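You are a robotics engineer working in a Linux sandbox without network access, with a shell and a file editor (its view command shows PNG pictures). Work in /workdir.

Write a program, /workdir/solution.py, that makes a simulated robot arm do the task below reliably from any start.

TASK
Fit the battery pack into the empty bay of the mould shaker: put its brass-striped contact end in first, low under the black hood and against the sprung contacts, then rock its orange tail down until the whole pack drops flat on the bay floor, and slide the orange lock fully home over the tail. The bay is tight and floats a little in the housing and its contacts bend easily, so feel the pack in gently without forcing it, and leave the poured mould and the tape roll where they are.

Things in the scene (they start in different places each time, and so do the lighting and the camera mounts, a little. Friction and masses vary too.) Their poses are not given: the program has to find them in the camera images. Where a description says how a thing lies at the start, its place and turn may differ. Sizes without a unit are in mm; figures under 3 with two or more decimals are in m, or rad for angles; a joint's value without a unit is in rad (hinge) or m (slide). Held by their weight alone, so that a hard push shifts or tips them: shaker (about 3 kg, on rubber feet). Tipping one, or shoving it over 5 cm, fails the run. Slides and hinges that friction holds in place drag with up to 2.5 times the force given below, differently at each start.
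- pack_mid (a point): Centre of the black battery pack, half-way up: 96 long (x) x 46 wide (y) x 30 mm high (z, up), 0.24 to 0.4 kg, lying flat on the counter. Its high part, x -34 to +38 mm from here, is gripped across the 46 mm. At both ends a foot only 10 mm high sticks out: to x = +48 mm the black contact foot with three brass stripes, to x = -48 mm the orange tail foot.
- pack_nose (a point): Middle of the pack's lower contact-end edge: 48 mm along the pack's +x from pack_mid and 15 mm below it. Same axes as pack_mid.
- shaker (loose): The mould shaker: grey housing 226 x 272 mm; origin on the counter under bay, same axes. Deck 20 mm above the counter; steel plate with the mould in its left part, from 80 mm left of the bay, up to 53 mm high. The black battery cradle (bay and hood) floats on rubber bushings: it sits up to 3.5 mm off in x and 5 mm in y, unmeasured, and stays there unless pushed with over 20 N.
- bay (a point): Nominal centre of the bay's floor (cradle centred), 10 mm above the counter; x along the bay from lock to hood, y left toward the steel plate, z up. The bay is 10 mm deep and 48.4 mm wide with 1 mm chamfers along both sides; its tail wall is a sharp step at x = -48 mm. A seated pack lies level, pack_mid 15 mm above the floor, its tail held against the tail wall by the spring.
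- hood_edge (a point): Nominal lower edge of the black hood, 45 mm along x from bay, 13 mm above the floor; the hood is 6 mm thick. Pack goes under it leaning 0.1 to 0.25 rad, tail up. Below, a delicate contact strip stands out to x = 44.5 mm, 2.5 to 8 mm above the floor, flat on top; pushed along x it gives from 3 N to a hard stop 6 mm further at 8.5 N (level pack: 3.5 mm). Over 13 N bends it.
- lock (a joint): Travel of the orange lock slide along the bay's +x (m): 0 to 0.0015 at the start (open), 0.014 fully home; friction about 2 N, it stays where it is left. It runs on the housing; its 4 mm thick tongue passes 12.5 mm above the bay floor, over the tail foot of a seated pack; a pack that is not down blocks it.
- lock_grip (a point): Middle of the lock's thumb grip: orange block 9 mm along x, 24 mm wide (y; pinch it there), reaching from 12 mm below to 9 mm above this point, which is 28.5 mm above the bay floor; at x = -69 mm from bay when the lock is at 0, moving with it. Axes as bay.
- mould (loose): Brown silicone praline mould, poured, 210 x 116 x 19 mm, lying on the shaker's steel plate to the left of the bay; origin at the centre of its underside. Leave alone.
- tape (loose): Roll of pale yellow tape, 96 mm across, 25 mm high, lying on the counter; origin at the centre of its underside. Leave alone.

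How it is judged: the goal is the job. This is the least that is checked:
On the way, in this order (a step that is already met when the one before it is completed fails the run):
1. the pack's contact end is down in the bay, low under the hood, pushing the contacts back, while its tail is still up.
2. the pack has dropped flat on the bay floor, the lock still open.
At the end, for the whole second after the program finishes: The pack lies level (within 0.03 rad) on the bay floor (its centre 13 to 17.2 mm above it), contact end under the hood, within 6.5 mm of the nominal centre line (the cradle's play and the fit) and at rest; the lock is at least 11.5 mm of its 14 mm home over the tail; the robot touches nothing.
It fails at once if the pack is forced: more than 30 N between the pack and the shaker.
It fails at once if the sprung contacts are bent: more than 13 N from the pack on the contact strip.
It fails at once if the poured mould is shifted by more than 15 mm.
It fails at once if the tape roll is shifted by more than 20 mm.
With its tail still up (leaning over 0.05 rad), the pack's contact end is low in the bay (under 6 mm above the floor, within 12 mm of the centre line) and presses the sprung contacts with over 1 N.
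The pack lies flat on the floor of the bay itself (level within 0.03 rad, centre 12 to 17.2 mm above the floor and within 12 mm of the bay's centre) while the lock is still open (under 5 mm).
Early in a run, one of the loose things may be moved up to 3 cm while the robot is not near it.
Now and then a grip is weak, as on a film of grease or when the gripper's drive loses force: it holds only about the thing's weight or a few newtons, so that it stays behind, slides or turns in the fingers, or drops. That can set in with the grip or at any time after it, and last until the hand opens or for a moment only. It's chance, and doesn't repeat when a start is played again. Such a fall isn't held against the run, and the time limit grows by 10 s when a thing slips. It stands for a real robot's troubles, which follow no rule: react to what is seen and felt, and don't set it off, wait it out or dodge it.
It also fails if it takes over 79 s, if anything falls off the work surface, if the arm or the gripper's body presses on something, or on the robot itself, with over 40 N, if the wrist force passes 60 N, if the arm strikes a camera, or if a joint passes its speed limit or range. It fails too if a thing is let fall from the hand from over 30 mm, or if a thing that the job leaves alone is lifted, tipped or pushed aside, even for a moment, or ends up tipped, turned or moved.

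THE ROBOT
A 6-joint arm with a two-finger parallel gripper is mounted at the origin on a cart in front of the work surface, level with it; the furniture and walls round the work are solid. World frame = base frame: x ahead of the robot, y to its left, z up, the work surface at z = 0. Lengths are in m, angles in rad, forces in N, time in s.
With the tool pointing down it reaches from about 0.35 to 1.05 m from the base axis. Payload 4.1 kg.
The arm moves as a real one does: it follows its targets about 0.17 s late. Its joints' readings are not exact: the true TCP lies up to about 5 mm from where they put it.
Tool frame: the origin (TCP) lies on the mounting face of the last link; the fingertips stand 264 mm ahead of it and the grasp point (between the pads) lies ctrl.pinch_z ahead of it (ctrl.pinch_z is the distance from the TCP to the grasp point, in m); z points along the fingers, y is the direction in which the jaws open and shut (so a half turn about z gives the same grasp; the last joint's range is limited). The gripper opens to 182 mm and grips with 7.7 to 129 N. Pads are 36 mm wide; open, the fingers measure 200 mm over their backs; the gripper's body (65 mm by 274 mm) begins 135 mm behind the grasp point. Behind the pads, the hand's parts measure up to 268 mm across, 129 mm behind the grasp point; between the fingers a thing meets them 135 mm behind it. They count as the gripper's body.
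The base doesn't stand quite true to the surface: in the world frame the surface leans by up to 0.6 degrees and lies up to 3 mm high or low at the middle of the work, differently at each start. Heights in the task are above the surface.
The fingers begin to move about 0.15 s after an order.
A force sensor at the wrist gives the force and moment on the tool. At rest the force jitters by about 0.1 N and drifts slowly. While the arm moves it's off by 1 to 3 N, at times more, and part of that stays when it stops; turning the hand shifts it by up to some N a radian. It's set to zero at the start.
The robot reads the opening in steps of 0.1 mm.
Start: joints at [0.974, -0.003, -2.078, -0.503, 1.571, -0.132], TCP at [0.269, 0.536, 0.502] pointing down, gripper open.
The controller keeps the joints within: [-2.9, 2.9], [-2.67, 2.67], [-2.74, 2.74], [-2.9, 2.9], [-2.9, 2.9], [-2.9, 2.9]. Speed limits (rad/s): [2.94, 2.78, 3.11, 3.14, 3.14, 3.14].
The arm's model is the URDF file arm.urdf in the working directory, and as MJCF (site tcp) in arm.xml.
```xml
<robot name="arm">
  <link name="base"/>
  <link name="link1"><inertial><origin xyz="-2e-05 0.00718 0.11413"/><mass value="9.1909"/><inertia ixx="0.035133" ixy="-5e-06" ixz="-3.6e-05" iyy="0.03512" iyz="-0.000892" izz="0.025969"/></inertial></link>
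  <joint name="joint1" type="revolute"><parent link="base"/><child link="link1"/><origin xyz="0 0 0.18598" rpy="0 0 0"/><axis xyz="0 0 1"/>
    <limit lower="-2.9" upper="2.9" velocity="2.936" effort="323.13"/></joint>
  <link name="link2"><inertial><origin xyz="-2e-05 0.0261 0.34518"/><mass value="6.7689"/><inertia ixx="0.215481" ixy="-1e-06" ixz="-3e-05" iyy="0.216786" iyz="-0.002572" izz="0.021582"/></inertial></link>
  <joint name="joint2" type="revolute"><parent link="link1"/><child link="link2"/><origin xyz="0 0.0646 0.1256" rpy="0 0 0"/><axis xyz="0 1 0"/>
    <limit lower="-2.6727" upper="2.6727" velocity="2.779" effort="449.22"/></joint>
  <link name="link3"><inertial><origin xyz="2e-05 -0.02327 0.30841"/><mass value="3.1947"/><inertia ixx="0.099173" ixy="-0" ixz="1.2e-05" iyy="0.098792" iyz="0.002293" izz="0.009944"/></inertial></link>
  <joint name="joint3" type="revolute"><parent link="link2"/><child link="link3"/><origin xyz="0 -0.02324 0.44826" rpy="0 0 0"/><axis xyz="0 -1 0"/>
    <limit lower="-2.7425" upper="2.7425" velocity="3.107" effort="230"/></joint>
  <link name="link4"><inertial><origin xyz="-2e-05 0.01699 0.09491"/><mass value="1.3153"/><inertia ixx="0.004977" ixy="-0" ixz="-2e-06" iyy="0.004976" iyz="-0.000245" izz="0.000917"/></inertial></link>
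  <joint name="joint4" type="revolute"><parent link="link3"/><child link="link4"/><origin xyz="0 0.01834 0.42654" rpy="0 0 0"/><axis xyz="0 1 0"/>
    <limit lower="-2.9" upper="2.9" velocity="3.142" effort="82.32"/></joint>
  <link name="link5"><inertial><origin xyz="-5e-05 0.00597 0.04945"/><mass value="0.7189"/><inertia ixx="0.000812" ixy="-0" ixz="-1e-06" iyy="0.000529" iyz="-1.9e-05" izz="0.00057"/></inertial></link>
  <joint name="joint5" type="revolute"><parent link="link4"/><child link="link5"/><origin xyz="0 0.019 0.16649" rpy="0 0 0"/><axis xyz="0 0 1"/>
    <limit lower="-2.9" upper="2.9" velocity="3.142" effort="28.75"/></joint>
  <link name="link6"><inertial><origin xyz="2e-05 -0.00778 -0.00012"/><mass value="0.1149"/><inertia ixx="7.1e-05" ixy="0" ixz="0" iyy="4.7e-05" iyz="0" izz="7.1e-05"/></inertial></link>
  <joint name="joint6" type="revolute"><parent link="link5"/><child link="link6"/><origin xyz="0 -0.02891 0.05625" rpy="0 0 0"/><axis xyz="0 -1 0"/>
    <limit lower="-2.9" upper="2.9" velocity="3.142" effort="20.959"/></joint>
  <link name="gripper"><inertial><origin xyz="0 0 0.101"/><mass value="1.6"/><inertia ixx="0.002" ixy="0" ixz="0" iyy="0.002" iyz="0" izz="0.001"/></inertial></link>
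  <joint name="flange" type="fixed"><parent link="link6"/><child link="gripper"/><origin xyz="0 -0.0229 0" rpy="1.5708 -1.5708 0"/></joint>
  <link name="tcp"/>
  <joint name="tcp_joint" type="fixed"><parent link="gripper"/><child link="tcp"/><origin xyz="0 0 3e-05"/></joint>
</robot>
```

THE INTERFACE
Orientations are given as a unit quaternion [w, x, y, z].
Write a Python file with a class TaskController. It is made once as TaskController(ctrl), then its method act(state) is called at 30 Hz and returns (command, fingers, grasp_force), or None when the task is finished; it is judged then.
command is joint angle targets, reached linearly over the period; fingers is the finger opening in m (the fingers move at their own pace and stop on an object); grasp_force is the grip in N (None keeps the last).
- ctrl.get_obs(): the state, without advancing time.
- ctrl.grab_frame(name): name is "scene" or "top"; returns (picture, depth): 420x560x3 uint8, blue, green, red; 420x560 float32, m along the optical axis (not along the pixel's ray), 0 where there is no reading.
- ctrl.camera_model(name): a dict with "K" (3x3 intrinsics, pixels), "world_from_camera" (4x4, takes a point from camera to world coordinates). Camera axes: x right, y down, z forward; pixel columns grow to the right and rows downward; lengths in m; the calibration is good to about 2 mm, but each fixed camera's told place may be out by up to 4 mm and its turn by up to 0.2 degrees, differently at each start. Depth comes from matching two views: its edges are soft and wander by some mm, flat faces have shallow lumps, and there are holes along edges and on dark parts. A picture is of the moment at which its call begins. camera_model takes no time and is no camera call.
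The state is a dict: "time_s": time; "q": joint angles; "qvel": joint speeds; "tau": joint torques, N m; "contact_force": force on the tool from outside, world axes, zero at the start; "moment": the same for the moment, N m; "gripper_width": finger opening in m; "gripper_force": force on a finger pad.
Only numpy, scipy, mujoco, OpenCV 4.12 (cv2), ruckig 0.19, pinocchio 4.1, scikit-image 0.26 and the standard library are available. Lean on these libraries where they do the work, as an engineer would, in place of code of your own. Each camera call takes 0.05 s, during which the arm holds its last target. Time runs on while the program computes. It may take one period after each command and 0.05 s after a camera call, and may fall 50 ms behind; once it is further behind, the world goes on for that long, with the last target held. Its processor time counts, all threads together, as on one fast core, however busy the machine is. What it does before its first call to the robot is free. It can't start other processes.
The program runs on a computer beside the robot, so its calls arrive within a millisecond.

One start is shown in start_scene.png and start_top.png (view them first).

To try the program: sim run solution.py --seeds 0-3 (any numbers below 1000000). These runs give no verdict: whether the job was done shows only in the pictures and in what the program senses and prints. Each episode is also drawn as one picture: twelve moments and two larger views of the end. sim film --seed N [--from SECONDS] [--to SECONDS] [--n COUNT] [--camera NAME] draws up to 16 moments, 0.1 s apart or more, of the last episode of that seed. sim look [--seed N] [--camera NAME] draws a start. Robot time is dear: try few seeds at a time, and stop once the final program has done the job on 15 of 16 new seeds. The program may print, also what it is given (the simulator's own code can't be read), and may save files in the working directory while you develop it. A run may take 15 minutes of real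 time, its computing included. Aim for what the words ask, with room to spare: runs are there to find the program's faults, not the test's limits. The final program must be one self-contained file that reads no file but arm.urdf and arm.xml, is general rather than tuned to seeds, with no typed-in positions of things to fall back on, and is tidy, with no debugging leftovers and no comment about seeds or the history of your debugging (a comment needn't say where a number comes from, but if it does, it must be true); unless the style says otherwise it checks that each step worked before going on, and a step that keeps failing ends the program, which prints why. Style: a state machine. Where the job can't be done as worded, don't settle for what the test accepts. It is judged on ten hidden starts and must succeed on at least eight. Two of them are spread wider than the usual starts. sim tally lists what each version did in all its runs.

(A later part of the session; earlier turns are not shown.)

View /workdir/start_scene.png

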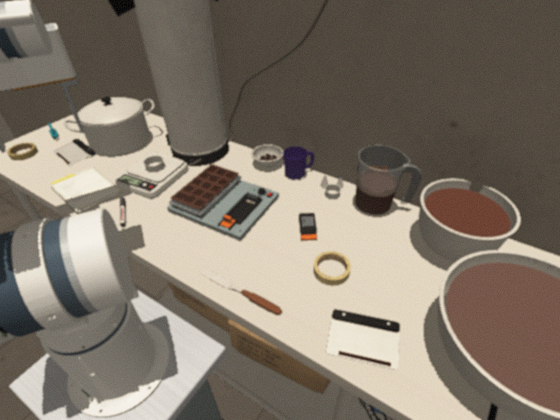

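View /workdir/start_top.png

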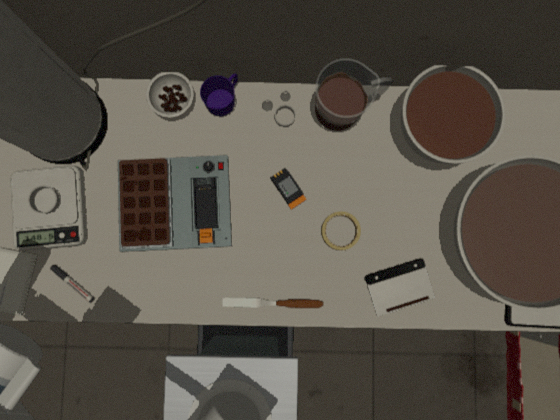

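```bash
cd /workdir && cat dev/p1_vision.py && cat dev/tv.py && ls data looks | head -120
```

```bash
cd /workdir && cat dev/p2_arm.py
```

```bash
cd /workdir && cat dev/p3_task.py
```

```text
"""Fit the battery pack into the mould shaker's bay and close the lock.

The top camera finds the shaker and the pack. The closed fingertips then feel
the bay's floor and walls, which places the bay in the arm's own coordinates.
The pack is put in nose first under force control, rocked flat and let go, and
the lock is pinched and slid to its stop. Poses are 4x4 matrices; SI units.
"""
from collections import Counter, deque

import cv2
import mujoco
import numpy as np
import ruckig
from scipy.linalg import expm
from scipy.optimize import minimize
from scipy.spatial.transform import Rotation

MM = 1e-3
DT = 1 / 30
X, Y, Z = np.eye(3)

# Pack, in the frame of its nose (the lower edge of the contact end).
PACK_WIDTH = 46 * MM
PACK_HEIGHT = 30 * MM
PACK_TOP = np.array([-48, 0, 30]) * MM
TAIL_TOP = np.array([-89, 0, 10]) * MM

# Bay, in the frame of its floor's centre.
FLOOR_HEIGHT = 10 * MM
BAY_WIDTH = 48.4 * MM
TAIL_WALL_X = -48 * MM
STRIP_X = 44.5 * MM
STRIP_TOP = 8 * MM
LOCK_GRIP = np.array([-69, 0, 28.5]) * MM
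SWITCH_TOP = np.array([101, -41, 13]) * MM
LOCK_WIDTH = 24 * MM
LOCK_TRAVEL = 14 * MM
HOUSING_MIDDLE, HOUSING_SIZE = np.array([15, 76]) * MM, np.array([226, 272]) * MM


class Fault(Exception):
    """A step did not work; the state machine decides how to go on."""


# ---------------------------------------------------------------- geometry

def shift(x=0.0, y=0.0, z=0.0):
    pose = np.eye(4)
    pose[:3, 3] = x, y, z
    return pose


def turn(rotvec):
    pose = np.eye(4)
    pose[:3, :3] = Rotation.from_rotvec(rotvec).as_matrix()
    return pose


def apply(pose, points):
    return points @ pose[:3, :3].T + pose[:3, 3]


def relative(frame, pose):
    return np.linalg.inv(frame) @ pose


def distance(a, b):
    return np.linalg.norm(a[:3, 3] - b[:3, 3])


def rotvec_between(start, end):
    return Rotation.from_matrix(end[:3, :3] @ start[:3, :3].T).as_rotvec()


def bowed_path(start, end, share):
    """Point on a path half-way between the chord and the arc about the base, which keeps it within reach."""
    chord = start + (end - start) * share
    radius = np.hypot(*start[:2]) * (1 - share) + np.hypot(*end[:2]) * share
    stretch = (1 + radius / np.hypot(*chord[:2])) / 2
    return chord * [stretch, stretch, 1]


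def yaw_of(pose):
    return np.arctan2(pose[1, 0], pose[0, 0])


def lean_of(pose):
    """Angle by which the pose's x axis points downward."""
    return -np.arcsin(pose[2, 0])


def fit_plane(points, tolerance):
    """Coefficients of z = a x + b y + c, with outliers left out."""
    design = np.c_[points[:, :2], np.ones(len(points))]
    keep = np.ones(len(points), bool)
    for scale in (3, 2, 1, 1):
        plane = np.linalg.lstsq(design[keep], points[keep, 2], rcond=None)[0]
        keep = np.abs(design @ plane - points[:, 2]) < scale * tolerance
    return plane


def tilt_of(plane):
    """The rotation that takes the z axis to the plane's normal."""
    return turn(np.arctan([plane[1], -plane[0], 0.0]))


# -------------------------------------------------------------- perception

def grid(x_span, y_span, z, step):
    """Points that cover a level rectangle; all in mm."""
    x, y = np.meshgrid(*(np.linspace(lo, hi, round((hi - lo) / step) + 1) for lo, hi in (x_span, y_span)))
    return np.c_[x.ravel(), y.ravel(), np.full(x.size, z)]


def patch(channel, x_span, y_span, z, inside, step):
    """Expected look of a rectangle (in mm) in a colour channel: 1 where inside(x, y) holds, else 0."""
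    points = grid(x_span, y_span, z, step)
    return channel, points * MM, inside(points[:, 0], points[:, 1]).astype(np.float32)


def box(x0, x1, y0, y1):
    return lambda x, y: (x > x0) & (x < x1) & (y > y0) & (y < y1)


def pack_look(step):
    """Grey label on the black top, and the orange tail."""
    return [patch("light", (-80, -12), (-21, 21), 30, box(-66, -24, -17, 17), step),
            patch("orange", (-102, -76), (-29, 29), 10, box(-96, -82, -23, 23), step)]


def shaker_look(step):
    """Black knob, red switch and orange lock."""
    return [patch("light", (81, 119), (-29, 8), 15,
                  lambda x, y: np.hypot(x - 100.5, y + 10.5) > 13, step),
            patch("red", (87, 115), (-53, -29), 13, box(93, 109, -46.5, -35.5), step),
            patch("orange", (-68, -57), (-22, 22), 16.5, box(-99, 0, -15.5, 15.5), step)]


# Middle (x, y in mm), heading and length (mm) of the housing's edges, corners left out.
HOUSING_EDGES = [(15, -60, 0, 210), (15, 212, 0, 210), (-98, 76, np.pi / 2, 256), (128, 76, np.pi / 2, 256)]
CRADLE_SIDES = [patch("dark", (-45, 40), (-31, 31), 10, box(-99, 99, -27.2, 27.2), 1.0)]
CRADLE_STRIP = [patch("brass", (36, 52), (-12, 12), 6, box(42, 47, -99, 99), 1.0)]
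LOCK_LOOK = [patch("orange", (-94, -70), (-21, 21), 16.5, box(-85.5, 0, -15.5, 15.5), 1.0)]


class View:
    """A few averaged frames of one camera."""

    def __init__(self, ctrl, name, count):
        frames = [ctrl.grab_frame(name) for _ in range(count)]
        model = ctrl.camera_model(name)
        self.intrinsics = np.asarray(model["K"])
        self.pose = np.asarray(model["world_from_camera"])
        self.depths = np.array([depth for _, depth in frames])
        blue, green, red = cv2.split(np.mean([rgb for rgb, _ in frames], axis=0, dtype=np.float32))
        light = (blue + green + red) / 3
        warmth = (red - blue) / (red + blue + 40)
        yellowness = (green - blue) / (red + green + 40)
        self.channels = {
            "light": light,
            "brass": red + green - 1.6 * blue,
            "dark": -np.log(light + 10),
            "orange": np.clip((warmth - 0.3) / 0.2, 0, 1) * np.clip((yellowness - 0.1) / 0.08, 0, 1),
            "red": np.clip((red - green) / (red + green + 40), 0, 0.55),
        }

    def cloud(self):
        """World point of every pixel; NaN where there is no depth."""
        seen = (self.depths > 0).sum(axis=0)
        depth = np.where(seen > 0, self.depths.sum(axis=0) / np.maximum(seen, 1), np.nan)
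        rows, cols = np.indices(depth.shape)
        rays = np.dstack([cols, rows, np.ones_like(rows)]) @ np.linalg.inv(self.intrinsics).T
        return apply(self.pose, rays * depth[..., None])

    def sample(self, image, points):
        """The image's values at the pixels that show the world points."""
        pixels = ((points - self.pose[:3, 3]) @ self.pose[:3, :3]) @ self.intrinsics.T
        pixels = (pixels[..., :2] / pixels[..., 2:]).reshape(-1, points.shape[-2], 2)
        values = cv2.remap(image, pixels.astype(np.float32), None, cv2.INTER_LINEAR)
        return values.reshape(points.shape[:-1] + image.shape[2:])

    def spot(self, point):
        """Where the red or orange spot nearest to a world point lies, at that point's range; or None."""
        offsets = np.arange(-40, 41) * MM
        across, down = np.meshgrid(offsets, offsets)
        window = point + across[..., None] * self.pose[:3, 0] + down[..., None] * self.pose[:3, 1]
        colour = cv2.GaussianBlur(self.sample(self.channels["red"], window), (0, 0), 1.5)
        colour -= np.median(colour)
        count, labels = cv2.connectedComponents((colour > max(0.5 * colour.max(), 0.08)).astype(np.uint8))
        spots = [window[labels == i].mean(axis=0) for i in range(1, count) if np.sum(labels == i) > 25]
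        return min(spots, key=lambda spot: np.linalg.norm(spot - point), default=None)

    def match(self, look, poses):
        """Correlation of each patch of a look with the picture, for a pose or a stack of poses."""
        scores = []
        for channel, points, expected in look:
            world = points @ np.swapaxes(poses[..., :3, :3], -1, -2) + poses[..., None, :3, 3]
            seen = self.sample(self.channels[channel], world)
            seen = seen - seen.mean(axis=-1, keepdims=True)
            expected = expected - expected.mean()
            scores.append(seen @ expected
                          / (np.linalg.norm(seen, axis=-1) * np.linalg.norm(expected) + 1e-3))
        return np.array(scores)

    def refine(self, look, pose):
        """Slide and turn a pose in its own plane to the best match; returns it and its worst score."""
        centre = shift(*np.mean([points.mean(axis=0) for _, points, _ in look], axis=0))
        back = np.linalg.inv(centre)

        def moved(p):
            return pose @ centre @ shift(p[0] * MM, p[1] * MM) @ turn(Z * p[2] * 0.02) @ back

        best = minimize(lambda p: -self.match(look, moved(p)).sum(), np.zeros(3), method="Nelder-Mead",
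                        options={"initial_simplex": np.vstack([np.zeros(3), 2 * np.eye(3)]),
                                 "xatol": 0.05, "fatol": 1e-3, "maxfev": 150})
        return moved(best.x), self.match(look, moved(best.x)).min()

    def best_offset(self, look, pose, axis, low, high):
        """The shift along one of the pose's axes that matches best."""
        offsets = np.arange(low, high, 0.2 * MM)
        scores = self.match(look, np.array([pose @ shift(*(axis * d)) for d in offsets]))
        return offsets[scores.sum(axis=0).argmax()]


class Survey:
    """Finds the counter, the shaker and the pack in a view of the top camera."""

    def __init__(self, view):
        self.view = view
        cloud = view.cloud()
        reach = np.hypot(cloud[..., 0], cloud[..., 1])
        in_reach = (cloud[..., 0] > 0.3) & (reach < 0.85)
        self.plane = fit_plane(cloud[in_reach & (np.abs(cloud[..., 2]) < 0.015)][::5], 4 * MM)
        self.tilt = tilt_of(self.plane)
        height = cloud[..., 2] - cloud[..., :2] @ self.plane[:2] - self.plane[2]
        self.cloud = cloud
        low = in_reach & (height > -0.01) & (height < 0.08)
        orange = cv2.erode(view.channels["orange"], np.ones((2, 2), np.uint8)) > 0.7
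        self.orange = cloud[low & orange]

    def on_counter(self, x, y, height):
        return shift(x, y, self.plane @ [x, y, 1] + height) @ self.tilt

    def search(self, look, anchor, height, yaw_steps):
        """Best pose that puts the look's anchor point on an orange spot."""
        if len(self.orange) == 0:
            raise Fault("nothing orange is in sight")
        cells = np.unique(np.round(self.orange[:, :2] / (5 * MM)), axis=0) * 5 * MM
        spots = np.array([self.on_counter(x, y, height) for x, y in cells])
        turns = np.array([turn(Z * yaw) @ shift(-anchor[0], -anchor[1])
                          for yaw in np.linspace(-np.pi, np.pi, yaw_steps, endpoint=False)])
        best, best_score = None, -np.inf
        for spot in spots:
            scores = self.view.match(look, spot @ turns).sum(axis=0)
            if scores.max() > best_score:
                best, best_score = spot @ turns[scores.argmax()], scores.max()
        return best

    def shaker(self):
        """Pose of the bay's nominal centre."""
        pose = self.search(shaker_look(5), LOCK_GRIP, FLOOR_HEIGHT, 120)
        pose, score = self.view.refine(shaker_look(1.2), pose)
        if score < 0.5:
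            raise Fault("the shaker is not in sight")
        turns = np.linspace(-0.024, 0.024, 25)
        sharpness = [self.edge_sharpness(pose, angle) for angle in turns]
        near = np.abs(turns - turns[np.argmax(sharpness)]) < 0.0101
        a, b, _ = np.polyfit(turns[near], np.array(sharpness)[near], 2)
        return pose @ turn(Z * np.clip(-b / (2 * a), turns[near][0], turns[near][-1]))

    def edge_sharpness(self, pose, angle):
        """Greatest when the pose's axes, turned by the angle, run along the housing's outer edges."""
        across = np.arange(-8, 8.1, 0.5)[:, None]
        total = 0.0
        for x, y, heading, length in HOUSING_EDGES:
            along = np.arange(-length / 2, length / 2, 1.5)[None]
            points = np.dstack(np.broadcast_arrays(along, across, 0.0)) * MM
            edge = pose @ shift(x * MM, y * MM, 10 * MM) @ turn(Z * (heading + angle))
            steps = np.diff(self.view.sample(self.view.channels["dark"], apply(edge, points)).mean(axis=1))
            total += np.hanning(len(steps)) @ steps ** 2
        return total

    def cradle(self, shaker):
        """Pose of the bay's true centre."""
        pose = shaker @ shift(y=self.view.best_offset(CRADLE_SIDES, shaker, Y, -7 * MM, 7 * MM))
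        return pose @ shift(x=self.view.best_offset(CRADLE_STRIP, pose, X, -5 * MM, 5 * MM))

    def lock_travel(self, shaker):
        return self.view.best_offset(LOCK_LOOK, shaker, X, -4 * MM, 18 * MM)

    def pack(self):
        """Pose of the pack's nose, wherever it lies face up."""
        pose, _ = self.view.refine(pack_look(2), self.search(pack_look(5), TAIL_TOP, 0.005, 48))
        for _ in range(2):
            pose, score = self.view.refine(pack_look(1.2), self.settle(pose))
        if score < 0.6:
            raise Fault("the pack is not in sight, face up")
        return pose

    def settle(self, pose):
        """Give a pack pose the height and tilt that the depth picture shows for its top."""
        top = grid((-76, -16), (-16, 16), 30, 2.0) * MM
        points = self.view.sample(self.cloud.astype(np.float32), apply(pose, top))
        points = points[np.isfinite(points[:, 2])]
        if len(points) < 50:
            raise Fault("the pack's top gives no depth")
        centre = points.mean(axis=0)
        plane = fit_plane(points, 4 * MM)
        height = centre[2] - self.plane @ [centre[0], centre[1], 1]
        if height < PACK_HEIGHT + 5 * MM:
            plane = self.plane + [0, 0, PACK_HEIGHT]
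        eye, middle = self.view.pose[:3, 3], top.mean(axis=0)
        ray = apply(pose, middle) - eye
        normal = np.array([-plane[0], -plane[1], 1.0])
        hit = eye + ray * (plane[2] - normal @ eye) / (normal @ ray)
        return shift(*hit) @ tilt_of(plane) @ turn(Z * yaw_of(pose)) @ shift(*-middle)

import pickle,glob,time,sys
exec(open('dev/p1_vision.py').read())
class C:
    def __init__(s,d):s.d=d;s.i=0
    def grab_frame(s,n):s.i+=1;return s.d[n][s.i%len(s.d[n])]
    def camera_model(s,n):return s.d[n+'_m']
A=[];B=[];O=[];O2=[]
def img(v,I,pose,x0,x1,y0,y1,z,res):
    x,y=np.meshgrid(np.arange(x1,x0,-res),np.arange(y1,y0,-res),indexing='ij')
    return v.sample(I,apply(pose,np.dstack([x,y,x*0+z])*MM))
cv2.setNumThreads(1)
for f in sorted(glob.glob('data/cap_*.pkl')):
    d=pickle.load(open(f,'rb'));c=C(d)
    for rep in range(2):
        t=time.process_time();v=View(c,'top',3);s=Survey(v);t1=time.process_time();sh=s.shaker();t2=time.process_time();cr=s.cradle(sh);lk=s.lock_travel(sh);p=s.pack();t3=time.process_time()
        print(len(s.orange),'t %.2f %.2f %.2f'%(t1-t,t2-t1,t3-t2),'sh',(sh[:3,3]*1e3).round(1),round(yaw_of(sh),4),v.match(shaker_look(1.2),sh).round(2),'cr',(relative(sh,cr)[:2,3]*1e3).round(1),'lk %.1f'%(lk*1e3),'pack',(p[:3,3]*1e3).round(1),round(yaw_of(p),3),v.match(pack_look(1.2),p).round(2))
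    I=np.mean([x[0] for x in d['top']],0).astype('f4')
    a=img(v,I,sh,-110,140,-75,75,10,.4);A.append(a.copy());B.append(img(v,I,p,-110,15,-37.5,37.5,30,.2))
    o=relative(sh,cr)[:2,3]*1e3
    cv2.rectangle(A[-1],(int((75-o[1]-27.2)/.4),int((140-o[0]-44.5)/.4)),(int((75-o[1]+27.2)/.4),int((140-o[0]+48)/.4)),(0,255,0))
    O.append(np.hstack([v.channels['orange'],View(c,'scene',2).channels['orange']])*255)
    O2.append(img(v,I,sh,-110,140,-75,230,10,.25))
cv2.imwrite('pics/z.png',np.clip(np.vstack([np.hstack(A),np.hstack(B)])*1.7,0,255).astype('u1'))
cv2.imwrite('pics/o.png',np.vstack([np.hstack(O[i:i+2]) for i in (0,2,4)]).astype('u1'))
cv2.imwrite('pics/m.png',np.clip(np.mean(O2,0)*1.5,0,255).astype('u1'))
data:
cap_378116.pkl
cap_378516.pkl
cap_384761.pkl
cap_388963.pkl
cap_400673.pkl
cap_412462.pkl
cap_413968.pkl
exp1.pkl
exp2.pkl
fr_374756.pkl
fr_374982.pkl
fr_384761.pkl
fr_388963.pkl
fr_400190.pkl
fr_400673.pkl
fr_409988.pkl
fr_413968.pkl
j1.npz
j2.npz
run_374756.pkl
run_374982.pkl
run_378516.pkl
run_384761.pkl
run_388963.pkl
run_400190.pkl
run_400673.pkl
run_409988.pkl
run_412462.pkl
run_413968.pkl

looks:
t100.png
t200.png
t201.png
t202.png
t203.png
t204.png
t205.png
t206.png
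t207.png
t208.png
t209.png
t210.png
t211.png
t212.png
t213.png
t214.png
t215.png
t216.png
t217.png
t218.png
t219.png
t220.png
t221.png
t222.png
t223.png
t224.png
t225.png
t226.png
t227.png
t228.png
t229.png
t230.png
t231.png
t232.png
t233.png
t234.png
t235.png
t236.png
t237.png
t238.png
```

```text

# --------------------------------------------------------------------- arm

class Kinematics:
    """Model of the arm. The hand frame lies between the fingertips: y across the jaws, z up the fingers."""

    HAND = shift(z=0.264) @ turn(X * np.pi)
    JOINT_LIMITS = np.array([2.9, 2.67, 2.74, 2.9, 2.9, 2.9]) - 0.02

    def __init__(self):
        self.model = mujoco.MjModel.from_xml_path("arm.xml")
        self.data = mujoco.MjData(self.model)

    def forward(self, q):
        self.data.qpos[:] = q
        mujoco.mj_kinematics(self.model, self.data)
        site = self.data.site("tcp")
        pose = shift(*site.xpos)
        pose[:3, :3] = site.xmat.reshape(3, 3)
        return pose @ self.HAND

    def inverse(self, pose, q):
        jacobian = np.zeros((6, 6))
        for _ in range(20):
            now = self.forward(q)
            error = np.r_[pose[:3, 3] - now[:3, 3], rotvec_between(now, pose)]
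            if np.linalg.norm(error) < 1e-6 and np.all(np.abs(q) < self.JOINT_LIMITS):
                return q
            mujoco.mj_comPos(self.model, self.data)
            mujoco.mj_jac(self.model, self.data, jacobian[:3], jacobian[3:], now[:3, 3],
                          self.model.site("tcp").bodyid[0])
            q = q + np.linalg.solve(jacobian, error)
        raise Fault("the pose is out of the arm's reach")

    def torque(self, q, velocity=0.0, acceleration=0.0):
        """Joint torques for a motion without friction."""
        self.data.qpos[:], self.data.qvel[:], self.data.qacc[:] = q, velocity, acceleration
        mujoco.mj_inverse(self.model, self.data)
        return self.data.qfrc_inverse.copy()


class Servo:
    """Turns wanted joint angles into targets that cancel the drives' lag and friction.

    Each drive smooths its target and follows it with a PID loop. Left alone, a
    joint that reverses sticks until the hand is millimetres off, and the loop's
    integrator halts in contact. So the integrator's share is read from the
    measured torque and replaced by the torque that the wanted motion needs.
    The constants were identified from this arm's torque readings.
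    """

    STIFFNESS = np.array([4610, 6400, 3275, 1175, 411, 398.0])
    DAMPING_TIME = np.array([0.083, 0.074, 0.054, 0.028, 0.024, 0.013])
    INTEGRAL_RATE = 4.0
    SMOOTHING_TIMES = 0.0855, 0.0537
    FRICTION = np.array([29.9, 23.7, 18.3, 5.76, 2.11, 1.19])
    VISCOSITY = np.array([35, 30, 17, 2.1, 1.1, 0.44])
    BREAKAWAY = 0.25
    LAG = 0.075

    def __init__(self, kinematics, state):
        self.kinematics = kinematics
        q = np.array(state["q"])
        first, second = self.SMOOTHING_TIMES
        # Filter state: first stage, second stage, target, rate of the target.
        system = np.array([[-1 / first, 0, 1 / first, 0], [1 / second, -1 / second, 0, 0],
                           [0, 0, 0, 1], [0, 0, 0, 0]])
        self.period = expm(system * DT)
        self.undelayed_part = expm(system * DT / 4)
        self.filter = np.array([q, q, q, np.zeros(6)])
        self.acting = self.filter       # the filter's state as it reaches the motors, 3/4 period late
        self.time = state["time_s"] - DT
        self.wanted = q
        self.velocity, self.direction, self.nudge, self.trim = np.zeros((4, 6))
        self.reading = self.integral = self.gap = None
        self.activity = 1.0

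    def pull(self, filter_state):
        """The angle toward which the drive's P and D terms pull a joint at rest."""
        rate = (filter_state[0] - filter_state[1]) / self.SMOOTHING_TIMES[1]
        return filter_state[1] + self.DAMPING_TIME * rate

    def ramp(self, filter_state, target):
        return np.array([*filter_state[:3], (target - filter_state[2]) / DT])

    def advance(self, target):
        start = self.ramp(self.filter, target)
        self.acting, self.filter = self.undelayed_part @ start, self.period @ start

    def pull_ahead(self, target, velocity):
        """The pull two periods on, if the target is sent now and then goes on at the velocity."""
        after_one = self.period @ self.ramp(self.filter, target)
        return self.pull(self.period @ self.ramp(after_one, target + velocity * DT))

    def observe_integrator(self, state):
        """Update the integrator's share of the torque, as an angle, and how freely it runs."""
        missed = round((state["time_s"] - self.time) / DT) - 1
        self.time = state["time_s"]
        for _ in range(missed):
            self.advance(self.filter[2])
        q, velocity = state["q"], state["qvel"]
        effort = (state["tau"] - self.kinematics.torque(q, velocity)) / self.STIFFNESS
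        reading = effort - (self.pull(self.acting) - q - self.DAMPING_TIME * velocity)
        gap = self.acting[1] - q
        if self.reading is None or missed:
            self.integral = reading
        else:
            growth = self.INTEGRAL_RATE * DT * (gap + self.gap) / 2
            memory = 5e-7
            self.activity = np.clip((growth @ (reading - self.reading) + memory * self.activity)
                                    / (growth @ growth + memory), 0, 1)
            expected = self.integral + self.activity * growth
            self.integral = expected + 0.25 * (reading - expected)
        self.reading, self.gap = reading, gap

    def friction_offset(self, state, wanted, velocity):
        """Friction torque to supply, as an angle, with a nudge for joints that are stuck."""
        moving = np.abs(state["qvel"]) > 0.0025
        sticking = self.BREAKAWAY * self.FRICTION / self.STIFFNESS
        intent = wanted + 0.055 * velocity - state["q"]
        self.direction = np.where(np.abs(intent) > 0.25 * sticking, np.sign(intent), self.direction)
        self.direction = np.where(np.abs(velocity) > 0.009, np.sign(velocity), self.direction)
        stuck = ~moving & (intent * self.direction > 0.6 * sticking)
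        self.nudge = np.where(stuck, np.minimum(self.nudge + 0.45 * sticking, sticking), 0.0)
        error = wanted - self.LAG * velocity - state["q"]
        creeping = moving & (np.abs(velocity) < 0.15)
        self.trim = np.clip(self.trim + 2.5 * DT * error * creeping, -2 * sticking, 2 * sticking)
        friction = 0.95 * self.FRICTION * self.direction + self.VISCOSITY * velocity
        return friction / self.STIFFNESS + self.nudge * self.direction + self.trim

    def target(self, state, wanted):
        self.observe_integrator(state)
        q = state["q"]
        acceleration = np.clip(((wanted - self.wanted) / DT - self.velocity) / DT, -10.0, 10.0)
        velocity = self.velocity + acceleration * DT
        self.wanted, self.velocity = wanted, velocity
        inertial = self.kinematics.torque(q, 0.0, acceleration) - self.kinematics.torque(q)
        coming_gap = self.filter[1] - q - 0.75 * DT * velocity
        coming_integral = self.integral + self.activity * self.INTEGRAL_RATE * 3 * DT * coming_gap
        pull = (wanted + (self.DAMPING_TIME + DT / 2) * velocity + inertial / self.STIFFNESS
                + self.friction_offset(state, wanted, velocity) - coming_integral)
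        base = self.pull_ahead(wanted, velocity)
        target = wanted + (pull - base) / (self.pull_ahead(wanted + 1, velocity) - base)
        target = np.clip(target, -Kinematics.JOINT_LIMITS, Kinematics.JOINT_LIMITS)
        self.advance(target)
        return target


class Hand:
    """Motions of the hand. Each is a generator that sets the goal and yields once per period."""

    def __init__(self, state):
        self.kinematics = Kinematics()
        self.servo = Servo(self.kinematics, state)
        self.joints = np.array(state["q"])
        self.goal = self.kinematics.forward(self.joints)
        self.opening, self.squeeze = state["gripper_width"], None
        self.readings = deque(maxlen=6)
        self.bias = np.zeros(3)
        self.sense(state)

    def sense(self, state):
        self.state = state
        self.pose = self.kinematics.forward(state["q"])
        self.readings.append(np.array(state["contact_force"]))

    def command(self):
        return self.servo.target(self.state, self.joints), self.opening, self.squeeze

    @property
    def width(self):
        return self.state["gripper_width"]

    def force(self, samples=1):
        """Outside force on the hand since the last tare, in world axes."""
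        return np.mean(list(self.readings)[-samples:], axis=0) - self.bias

    def aim(self, pose):
        self.joints = self.kinematics.inverse(pose, self.joints)
        self.goal = pose

    def wait(self, seconds):
        for _ in range(round(seconds / DT)):
            yield

    def tare(self):
        yield from self.wait(0.3)
        self.bias = np.mean(self.readings, axis=0)

    def move(self, pose, speed=0.55, force_limit=15.0):
        """Go to a pose; stop with a fault if the force changes by more than the limit."""
        start, before = self.goal, self.force(3)
        travel, rotvec = pose[:3, 3] - start[:3, 3], rotvec_between(start, pose)
        length = max(np.linalg.norm(travel), 0.4 * np.linalg.norm(rotvec), 0.1 * MM)
        plan, profile = ruckig.InputParameter(1), ruckig.Trajectory(1)
        plan.target_position = [length]
        plan.max_velocity, plan.max_acceleration, plan.max_jerk = [speed], [1.2], [min(6.0, 1 + 40 * length)]
        ruckig.Ruckig(1).calculate(plan, profile)
        for time in np.arange(DT, profile.duration + DT, DT):
            share = profile.at_time(min(time, profile.duration))[0][0] / length
            step = turn(rotvec * share) @ start
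            step[:3, 3] = bowed_path(start[:3, 3], pose[:3, 3], share)
            self.aim(step)
            yield
            if np.linalg.norm(self.force() - before) > force_limit:
                self.aim(self.pose)
                raise Fault("the hand ran into something")

    def feel(self, direction, speed, reach, threshold=2.0):
        """Creep until something resists and back off at once; returns where it touched, or None."""
        for _ in range(round(reach / speed / DT)):
            self.aim(shift(*direction * speed * DT) @ self.goal)
            yield
            if -self.force() @ direction > threshold:
                touch = self.pose[:3, 3]
                self.aim(shift(*direction * ((touch - self.goal[:3, 3]) @ direction - 1 * MM)) @ self.goal)
                return touch
        return None

    def grip(self, opening, squeeze=None):
        """Order the fingers and wait until they have come to rest."""
        self.opening, self.squeeze = opening, squeeze
        yield from self.wait(0.25)
        for _ in range(round(1.2 / DT)):
            last = self.width
            yield
            if abs(self.width - last) < 0.3 * MM:
                return
```

```text

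# -------------------------------------------------------------------- task

PAD_HALF_WIDTH = 18 * MM
CLOSED_FINGERS = 18 * MM                # thickness of both fingertips together
GRASP = shift(-48 * MM, 0, 15 * MM)     # the hand in the frame of the pack's nose
PACK_SQUEEZE, LOCK_SQUEEZE = 70.0, 20.0
FINGER_ROOM = 14 * MM                   # opening beyond a thing's width
FINGERTIP_CORNERS = np.array([(x, y, 0) for x in (-18, 18) for y in (-39, 39)]) * MM
TRAVEL_HEIGHT = 55 * MM                 # above the bay floor; clears the lock's grip
LIFT = 42 * MM                          # the carried pack clears tape, deck and hood

ENTRY_LEAN = 0.22
ENTRY_X = 38.5 * MM                     # the nose comes down short of hood and contacts
NOSE_GAP = 0.8 * MM                     # the nose glides this far above the floor
COMPRESSION = 4.7 * MM                  # of the contacts' 6 mm; the tail then clears its wall
LEVEL_X = 48.5 * MM                     # the nose once the tail is inside the bay
TAIL_INSIDE_LEAN = 0.06
STRIP_FORCE_LIMIT = 9.5
LOCK_FORCE_LIMIT = 8.5
LOCK_LEAN = 0.15                        # keeps the elbow off its limit close to the base

RETRIES = 3


class TaskController:
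    """State machine. Each state is a generator method that returns the next state.

    look -> feel_bay -> grasp -> carry -> land -> press_contacts -> rock
         -> release -> (check_seated, if in doubt) -> close_lock -> verify

    A fault leads back to look, by way of put_down and let_go if the pack is held.
    """

    def __init__(self, ctrl):
        self.ctrl = ctrl
        self.hand = self.home = None
        self.machine = self.run()

        # What the top camera saw, in its own idea of the world.
        self.seen_shaker = self.seen_pack = None
        self.rest_pose = None               # the pack's last place on the counter
        self.cradle = None                  # the bay in the shaker's frame
        self.lock_travel = None
        self.camera_error = None            # from the top camera's world to the arm's

        # The scene camera watches one coloured spot each on the shaker and the pack.
        self.spots = {}
        self.alarm = None                   # whose spot seemed to have moved
        self.false_alarms = set()
        self.scene_error = np.zeros(3)      # from the top camera's world to the scene camera's

        # The held pack.
        self.in_hand = GRASP                # the hand in the frame of the nose
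        self.grasp_height = None
        self.nose = self.lean = None        # wanted place of the nose in the bay, and lean

        self.bay_felt = self.seated = self.pressed_in_vain = False

    def act(self, state):
        if self.hand is None:
            self.hand = Hand(state)
            self.home = self.hand.goal
        else:
            self.hand.sense(state)
        try:
            next(self.machine)
        except StopIteration:
            return None
        return self.hand.command()

    def run(self):
        after_fault = {self.grasp: self.let_go, self.carry: self.put_down, self.land: self.put_down,
                       self.press_contacts: self.let_go, self.rock: self.let_go, self.put_down: self.let_go}
        faults = Counter()
        state = self.look
        while state is not None:
            try:
                state = yield from state()
            except Fault as fault:
                faults[state] += 1
                print(f"{self.hand.state['time_s']:.1f} s, {state.__name__}: {fault}")
                if faults[state] > RETRIES:
                    print(f"Giving up: {state.__name__} failed {faults[state]} times.")
                    return
                state = after_fault.get(state, self.look)
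        print("The pack is seated and the lock is home.")

    # ---- seeing

    @property
    def shaker(self):
        return self.camera_error @ self.seen_shaker

    @property
    def bay(self):
        return self.shaker @ self.cradle

    def survey(self):
        """Take the arm out of the top camera's way and look."""
        hand = self.hand
        if distance(hand.goal, self.home) > 0.01:
            rise = max(0.1 - hand.goal[2, 3], 0.0)
            yield from hand.move(shift(z=rise) @ hand.goal)
            yield from hand.move(self.home)
            yield from hand.wait(0.15)
        return Survey(View(self.ctrl, "top", 3))

    def glance(self):
        """Let the hand settle and take a view from the scene camera."""
        yield from self.hand.wait(0.15)
        return View(self.ctrl, "scene", 2)

    def check_unmoved(self, view, name):
        before = self.spots[name]
        if before is None or name in self.false_alarms:
            return
        spot = view.spot(before)
        if spot is None or np.linalg.norm(spot - before) > 3.5 * MM:
            self.alarm = name
            raise Fault(f"the {name} has moved")

    def holds_pack(self):
        return abs(self.hand.width - PACK_WIDTH) < 3 * MM

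    def check_hold(self):
        if not self.holds_pack():
            raise Fault("the pack is not between the fingers")

    def check_firm(self):
        if self.hand.state["gripper_force"] < 0.85 * PACK_SQUEEZE:
            raise Fault("the grip is weak")

    def tail_sight(self, view):
        """Where the scene camera sees the orange tail, relative to where the hand holds it; or None."""
        tail = apply(self.hand.pose @ np.linalg.inv(self.in_hand), TAIL_TOP)
        spot = view.spot(tail + self.scene_error - self.camera_error[:3, 3])
        return None if spot is None else spot - tail

    def check_no_slip(self, before, after, tolerance):
        self.check_hold()
        if before is not None and (after is None or np.linalg.norm(after - before) > tolerance):
            raise Fault("the pack slipped in the fingers")

    # ---- states: finding things

    def look(self):
        """Find shaker and pack, and choose where to take up the job."""
        survey = yield from self.survey()
        scene = View(self.ctrl, "scene", 2)
        shaker, pack = survey.shaker(), survey.pack()
        first = self.seen_shaker is None
        moved = {"shaker": first or distance(shaker, self.seen_shaker) > 2.5 * MM,
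                 "pack": first or distance(pack, self.seen_pack) > 2.5 * MM}
        self.seen_shaker, self.seen_pack = shaker, pack
        self.lock_travel = survey.lock_travel(shaker)
        on_shaker = self.over_housing(apply(pack, PACK_TOP), 15 * MM)

        if self.alarm and not moved[self.alarm]:
            self.false_alarms.add(self.alarm)
        switch = apply(shaker, SWITCH_TOP)
        self.alarm = None
        self.spots = {"shaker": scene.spot(switch),
                      "pack": None if on_shaker else scene.spot(apply(pack, TAIL_TOP))}
        if first and self.spots["shaker"] is not None:
            self.scene_error = self.spots["shaker"] - switch

        if on_shaker and not self.bay_felt:
            raise Fault("the pack lies on the shaker, in the way of feeling the bay")
        if on_shaker:
            return self.close_lock if self.seated else self.take_up_on_shaker()
        self.rest_pose, self.seated = pack, False
        if moved["shaker"] or not self.bay_felt:
            self.cradle, self.bay_felt = relative(shaker, survey.cradle(shaker)), False
            return self.feel_bay
        return self.grasp

    def over_housing(self, seen_point, margin):
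        offset = apply(np.linalg.inv(self.seen_shaker), seen_point)[:2] - HOUSING_MIDDLE
        return np.all(np.abs(offset) < HOUSING_SIZE / 2 + margin)

    def take_up_on_shaker(self):
        """The next state for a pack left or dropped on the shaker; steadies its rough tilt from depth."""
        seen_bay = self.seen_shaker @ self.cradle
        pack = relative(seen_bay, self.seen_pack)
        top = apply(pack, PACK_TOP)
        rise = top[2] - PACK_HEIGHT
        yaw, lean, roll = Rotation.from_matrix(pack[:3, :3]).as_euler("ZYX")
        if abs(top[1]) < 4 * MM and abs(yaw) < 0.08 and abs(roll) < 0.16 \
                and -12 * MM < top[0] < 10 * MM and rise < 11 * MM:
            if rise < 3 * MM and not self.pressed_in_vain:
                return self.check_seated
            # Its nose is on the floor and its tail on the tail wall or the lock's tongue.
            yaw, roll, top[1] = 0.0, 0.0, np.clip(top[1], -0.5 * MM, 0.5 * MM)
            lean = np.clip(rise / -PACK_TOP[0], 0.0, 0.18)
            top[2] = PACK_HEIGHT - lean * PACK_TOP[0]
        else:
            lean, roll = lean * (abs(lean) > 0.06), roll * (abs(roll) > 0.12)
        self.seen_pack = seen_bay @ shift(*top) @ turn(Z * yaw) @ turn(Y * lean) @ turn(X * roll) @ shift(*-PACK_TOP)
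        return self.grasp

    def feel_bay(self):
        """Touch floor, side walls and tail wall with the closed fingertips."""
        hand, seen = self.hand, self.seen_shaker @ self.cradle

        def touch(axis, speed, reach, name):
            yield from hand.tare()
            point = yield from hand.feel(seen[:3, :3] @ axis, speed, reach)
            if point is None:
                raise Fault(f"found no {name}")
            return apply(np.linalg.inv(seen), point)

        def go(x, y, z):
            return hand.move(seen @ shift(x, y, z), speed=0.15, force_limit=20.0)

        hand.opening, hand.squeeze = 0.0, LOCK_SQUEEZE
        yield from hand.move(seen @ shift(z=TRAVEL_HEIGHT + 10 * MM))
        self.check_unmoved((yield from self.glance()), "shaker")
        yield from go(0, 0, 13 * MM)
        floor = (yield from touch(-Z, 8 * MM, 27 * MM, "bay floor"))[2]
        height = floor + 3.5 * MM
        yield from go(0, 0, height)
        left = (yield from touch(Y, 9 * MM, 30 * MM, "left wall"))[1]
        yield from go(0, left - 26 * MM, height)
        right = (yield from touch(-Y, 6 * MM, 14 * MM, "right wall"))[1]
        if abs(left - right + CLOSED_FINGERS - BAY_WIDTH) > 2.5 * MM:
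            raise Fault("the walls felt are not those of the bay")
        centre = (left + right) / 2
        yield from go(-15 * MM, centre, height)
        tail = (yield from touch(-X, 9 * MM, 30 * MM, "tail wall"))[0]
        yield from go(tail + 4 * MM, centre, height)
        felt = seen @ shift(tail - PAD_HALF_WIDTH - TAIL_WALL_X, centre, floor)
        self.camera_error = shift(*(felt[:3, 3] - seen[:3, 3]))
        self.bay_felt = True
        yield from hand.move(felt @ shift(-15 * MM, 0, TRAVEL_HEIGHT))
        return self.grasp

    # ---- states: fetching the pack

    def grasp(self):
        """Grip the pack across its high part."""
        hand = self.hand
        # Beside the housing, a finger has to stay above the deck.
        deck = self.seen_shaker[2, 3] + 12.5 * MM
        corners = apply(self.seen_pack @ GRASP, FINGERTIP_CORNERS)
        extra = max([deck - corner[2] for corner in corners if self.over_housing(corner, 3 * MM)] + [0.0])
        self.in_hand = GRASP @ shift(z=min(extra, 8 * MM))
        self.grasp_height = self.in_hand[2, 3]
        grasp = self.camera_error @ self.seen_pack @ self.in_hand

        hand.opening = PACK_WIDTH + FINGER_ROOM
        yield from hand.move(grasp @ shift(z=50 * MM))
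        self.check_unmoved((yield from self.glance()), "pack")
        yield from hand.move(grasp, speed=0.08, force_limit=8.0)
        yield from hand.wait(0.1)
        yield from hand.grip(0.0, PACK_SQUEEZE)
        yield from hand.wait(0.1)
        self.check_hold()
        self.check_firm()
        self.pressed_in_vain = False
        return self.carry

    def carry(self):
        """Lift the pack and bring it, leaning, over the bay."""
        hand = self.hand
        lying = None if self.spots["pack"] is None else self.tail_sight(View(self.ctrl, "scene", 2))
        nose = relative(self.bay, hand.goal) @ np.linalg.inv(self.in_hand)
        x, y, z = nose[:3, 3]
        if ENTRY_X < x < LEVEL_X + 5 * MM and abs(y) < 5 * MM and abs(z) < 6 * MM:
            # The nose may be under the hood: raise the tail, then draw the pack back.
            raised = nose @ turn(Y * max(ENTRY_LEAN - lean_of(nose), 0.0)) @ self.in_hand
            for back in (min(LEVEL_X - 2 * MM - x, 0.0), ENTRY_X - x):
                yield from hand.move(self.bay @ shift(back, 0, NOSE_GAP) @ raised, speed=0.04, force_limit=12.0)
        yield from hand.move(shift(z=LIFT) @ hand.goal, speed=0.15)
        lifted = self.tail_sight((yield from self.glance()))
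        self.check_no_slip(lying, lifted, 5 * MM)
        self.check_firm()

        self.nose, self.lean = np.array([ENTRY_X, 0, 30 * MM]), ENTRY_LEAN
        yield from hand.move(self.insertion_pose(), speed=0.25)
        view = yield from self.glance()
        self.check_no_slip(lifted, self.tail_sight(view), 8 * MM)
        self.check_unmoved(view, "shaker")
        return self.land

    def put_down(self):
        """Lay a badly held pack back where it came from, unless it is lost or already rests in the bay."""
        hand = self.hand
        x, y, z = self.felt_nose()
        if not self.holds_pack() or (abs(x - ENTRY_X) < 15 * MM and abs(y) < 5 * MM and z < 3 * MM):
            return self.let_go
        above = shift(z=LIFT) @ self.camera_error @ self.rest_pose @ self.in_hand
        yield from hand.move(shift(z=max(above[2, 3] + 10 * MM - hand.goal[2, 3], 0.0)) @ hand.goal, speed=0.15)
        yield from hand.move(above, speed=0.25)
        yield from hand.tare()
        yield from hand.feel(-Z, 14 * MM, LIFT + 2 * MM)
        return self.let_go

    def let_go(self):
        if self.hand.opening < PACK_WIDTH:
            yield from self.hand.grip(max(self.hand.width, PACK_WIDTH) + FINGER_ROOM)
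        return self.look

    # ---- states: fitting the pack

    def insertion_pose(self):
        return self.bay @ shift(*self.nose) @ turn(Y * self.lean) @ self.in_hand

    def felt_nose(self):
        return (relative(self.bay, self.hand.pose) @ np.linalg.inv(self.in_hand))[:3, 3]

    def bay_force(self, samples=2):
        return self.hand.force(samples) @ self.bay[:3, :3]

    def correct_nose(self, error):
        """The nose turned out to be `error` short of where it was thought to be."""
        self.in_hand = turn(-Y * self.lean) @ shift(*error) @ turn(Y * self.lean) @ self.in_hand
        self.nose = self.nose - error

    def step_pack(self):
        """One period of the insertion; the pack gives way to a push from either side wall."""
        self.nose[1] += give_way(self.bay_force()[1])
        self.hand.aim(self.insertion_pose())
        yield
        self.check_hold()

    def land(self):
        """Lower the nose between the side walls onto the floor."""
        self.nose[2] = 14 * MM
        yield from self.hand.move(self.insertion_pose(), speed=0.03, force_limit=5.0)
        yield from self.hand.tare()
        sidesteps, blocked_for = [2.5 * MM, -2.5 * MM], 0.0
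        while True:
            support, height = self.bay_force(1)[2], self.felt_nose()[2]
            if support > 2.0 and height < 4 * MM:
                break
            if height < -4 * MM:
                raise Fault("the nose found no floor")
            blocked_for += DT * (support > 2.0)
            if blocked_for > 0.8:
                if not sidesteps:
                    self.bay_felt = False
                    raise Fault("the nose does not enter the bay")
                self.nose[2] = height + 2 * MM
                yield from self.hand.move(self.insertion_pose())
                self.nose[1] = sidesteps.pop()
                yield from self.hand.move(self.insertion_pose())
                blocked_for = 0.0
            speed = 9 * MM if height > 3.5 * MM else 4 * MM
            self.nose[2] -= speed * DT * np.clip(1 - support / 3.0, -1, 1)
            yield from self.step_pack()
        self.correct_nose(Z * height)
        self.nose[2] = NOSE_GAP
        for _ in range(round(0.3 / DT)):
            yield from self.step_pack()
        return self.press_contacts

    def strip_x(self):
        """Where the nose is when its leaning end face meets the contact strip."""
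        return STRIP_X - (STRIP_TOP - self.nose[2]) * np.tan(self.lean)

    def press_contacts(self):
        """Slide the nose under the hood, find the contacts and push them back."""
        self.check_firm()
        while True:
            push, lift = -self.bay_force()[0], self.bay_force()[2]
            if push > 2.0 and lift < 2.0:
                break
            if self.nose[0] > self.strip_x() + 6 * MM or self.nose[2] > NOSE_GAP + 1.5 * MM:
                raise Fault("the nose found no contacts")
            self.nose += (Z * 2 * MM if lift > 2.0 else X * 5 * MM) * DT
            yield from self.step_pack()
        self.correct_nose(X * (self.felt_nose()[0] - self.strip_x()))
        while self.nose[0] < self.strip_x() + COMPRESSION - 1 * MM:
            if -self.bay_force(1)[0] > STRIP_FORCE_LIMIT:
                self.nose[0] = self.felt_nose()[0] - 1 * MM
                yield from self.step_pack()
                raise Fault("the nose met something hard")
            self.nose[0] += 4 * MM * DT
            yield from self.step_pack()
        if -self.bay_force(4)[0] < 3.5:
            raise Fault("the pack gives way in the fingers")
        return self.rock

    def rock(self):
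        """Turn the pack about its nose, past lock and tail wall, and set it on the floor."""
        extra, catches, least_push = 0.0, 0, np.inf
        while self.lean > 0:
            push, lift = -self.bay_force(6)[0], self.bay_force(1)[2]
            if self.lean < ENTRY_LEAN - 0.04:
                least_push = min(least_push, push)
            if self.lean > TAIL_INSIDE_LEAN and push < 3.0:
                raise Fault("the pack gives way in the fingers")
            if -self.bay_force(1)[0] > STRIP_FORCE_LIMIT:
                extra -= 6 * MM * DT
            if self.lean < TAIL_INSIDE_LEAN and lift > 4.0:
                self.lean += 0.01
                yield from self.step_pack()
                break
            if lift > 6.0:
                # The tail has come down on its wall: lift it off and press the nose in further.
                catches, extra = catches + 1, extra + 0.8 * MM
                self.lean += 0.025
                for _ in range(round(0.3 / DT)):
                    yield from self.step_pack()
                if catches > RETRIES:
                    raise Fault("the tail does not clear its wall")
            self.lean -= 0.06 * DT
            wanted_x = min(self.strip_x() + COMPRESSION, LEVEL_X) + extra
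            self.nose[0] += np.clip(wanted_x - self.nose[0], -6 * MM * DT, 3 * MM * DT)
            yield from self.step_pack()
        while self.bay_force(1)[2] < 3.5 and self.nose[2] > -3 * MM:
            self.nose[2] -= 3 * MM * DT
            yield from self.step_pack()
        # A pack that stayed put in the fingers meets the floor at the height at which it was gripped.
        hand_height = relative(self.bay, self.hand.pose)[2, 3]
        self.seated = abs(hand_height - self.grasp_height) < 1.2 * MM and least_push > 4.8 and not catches
        return self.release

    def release(self):
        hand = self.hand
        yield from hand.grip(PACK_WIDTH + FINGER_ROOM)
        yield from hand.move(self.bay @ shift(-18 * MM, 0, PACK_HEIGHT + 12 * MM), speed=0.15)
        return self.close_lock if self.seated else self.check_seated

    def check_seated(self):
        """Press on the pack near its tail: that seats it and measures its height."""
        hand, bay = self.hand, self.bay
        above = bay @ shift(-18 * MM, 0, PACK_HEIGHT + 10 * MM)
        if hand.goal[2, 3] > above[2, 3] + 0.05:
            yield from hand.move(above @ shift(z=30 * MM))
        yield from hand.move(above, speed=0.08, force_limit=6.0)
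        yield from hand.grip(0.0, LOCK_SQUEEZE)
        yield from hand.tare()
        touch = yield from hand.feel(-bay[:3, 2], 4 * MM, 14 * MM, threshold=3.0)
        yield from hand.move(above @ shift(z=4 * MM), speed=0.15, force_limit=25.0)
        if touch is None or abs(apply(np.linalg.inv(bay), touch)[2] - PACK_HEIGHT) > 1.8 * MM:
            self.pressed_in_vain = True
            raise Fault("the pack does not lie on the bay floor")
        self.seated = True
        return self.close_lock

    # ---- states: locking

    def close_lock(self):
        """Pinch the thumb grip with the pads' front part and slide it until its stop is felt."""
        hand, shaker = self.hand, self.shaker
        along, across = shaker[:3, 0], shaker[:3, 1]
        pinch = shaker @ shift(*LOCK_GRIP) @ shift(self.lock_travel - 8 * MM, 0, -4 * MM) @ turn(Y * LOCK_LEAN)

        def step(advance):
            hand.aim(shift(*(along * advance + across * give_way(hand.force(2) @ across))) @ hand.goal)
            yield

        hand.opening, hand.squeeze = LOCK_WIDTH + FINGER_ROOM, LOCK_SQUEEZE
        yield from hand.move(shift(z=23 * MM) @ pinch)
        yield from hand.move(pinch, speed=0.08, force_limit=8.0)
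        yield from hand.tare()
        while hand.opening > LOCK_WIDTH - 6 * MM:
            hand.opening -= 25 * MM * DT
            yield from step(0.0)
        hand.opening = 0.0
        for _ in range(round(0.3 / DT)):
            yield from step(0.0)
        pinched = abs(hand.width - LOCK_WIDTH) < 3 * MM

        start, to_go, drags, stopped = hand.pose[:3, 3], LOCK_TRAVEL - self.lock_travel, [], False
        while pinched and not stopped and (hand.goal[:3, 3] - start) @ along < to_go + 5 * MM:
            left = to_go - (hand.pose[:3, 3] - start) @ along
            yield from step((12 * MM if left > 4 * MM else 4 * MM) * DT)
            drag = -hand.force() @ along
            if left > 4 * MM:
                drags.append(drag)
            stopped = drag > (np.median(drags) + 2.5 if left < 2 * MM and len(drags) > 5 else LOCK_FORCE_LIMIT)
        hand.aim(shift(*along * ((hand.pose[:3, 3] - hand.goal[:3, 3]) @ along)) @ hand.goal)
        yield from hand.grip(LOCK_WIDTH + FINGER_ROOM)
        if not pinched:
            raise Fault("the fingers missed the lock")
        if not stopped:
            raise Fault("the lock slipped in the fingers")
        if left > 4 * MM:
            self.seated = False
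            raise Fault("the lock is blocked")
        return self.verify

    def verify(self):
        """Withdraw and check pack and lock with the top camera."""
        survey = yield from self.survey()
        self.seen_shaker = survey.shaker()
        pack = relative(self.seen_shaker @ self.cradle, survey.pack())
        if np.linalg.norm(apply(pack, PACK_TOP) - Z * PACK_HEIGHT) > 6 * MM:
            self.seated = False
            raise Fault("the pack is not down in the bay")
        if survey.lock_travel(self.seen_shaker) < LOCK_TRAVEL - 2 * MM:
            raise Fault("the lock is not home")
        return None


def give_way(force):
    """Sideways step for one period that relieves a sideways force."""
    return np.sign(force) * np.clip(abs(force) - 1.0, 0.0, 5.0) * 1.0 * MM * DT
```

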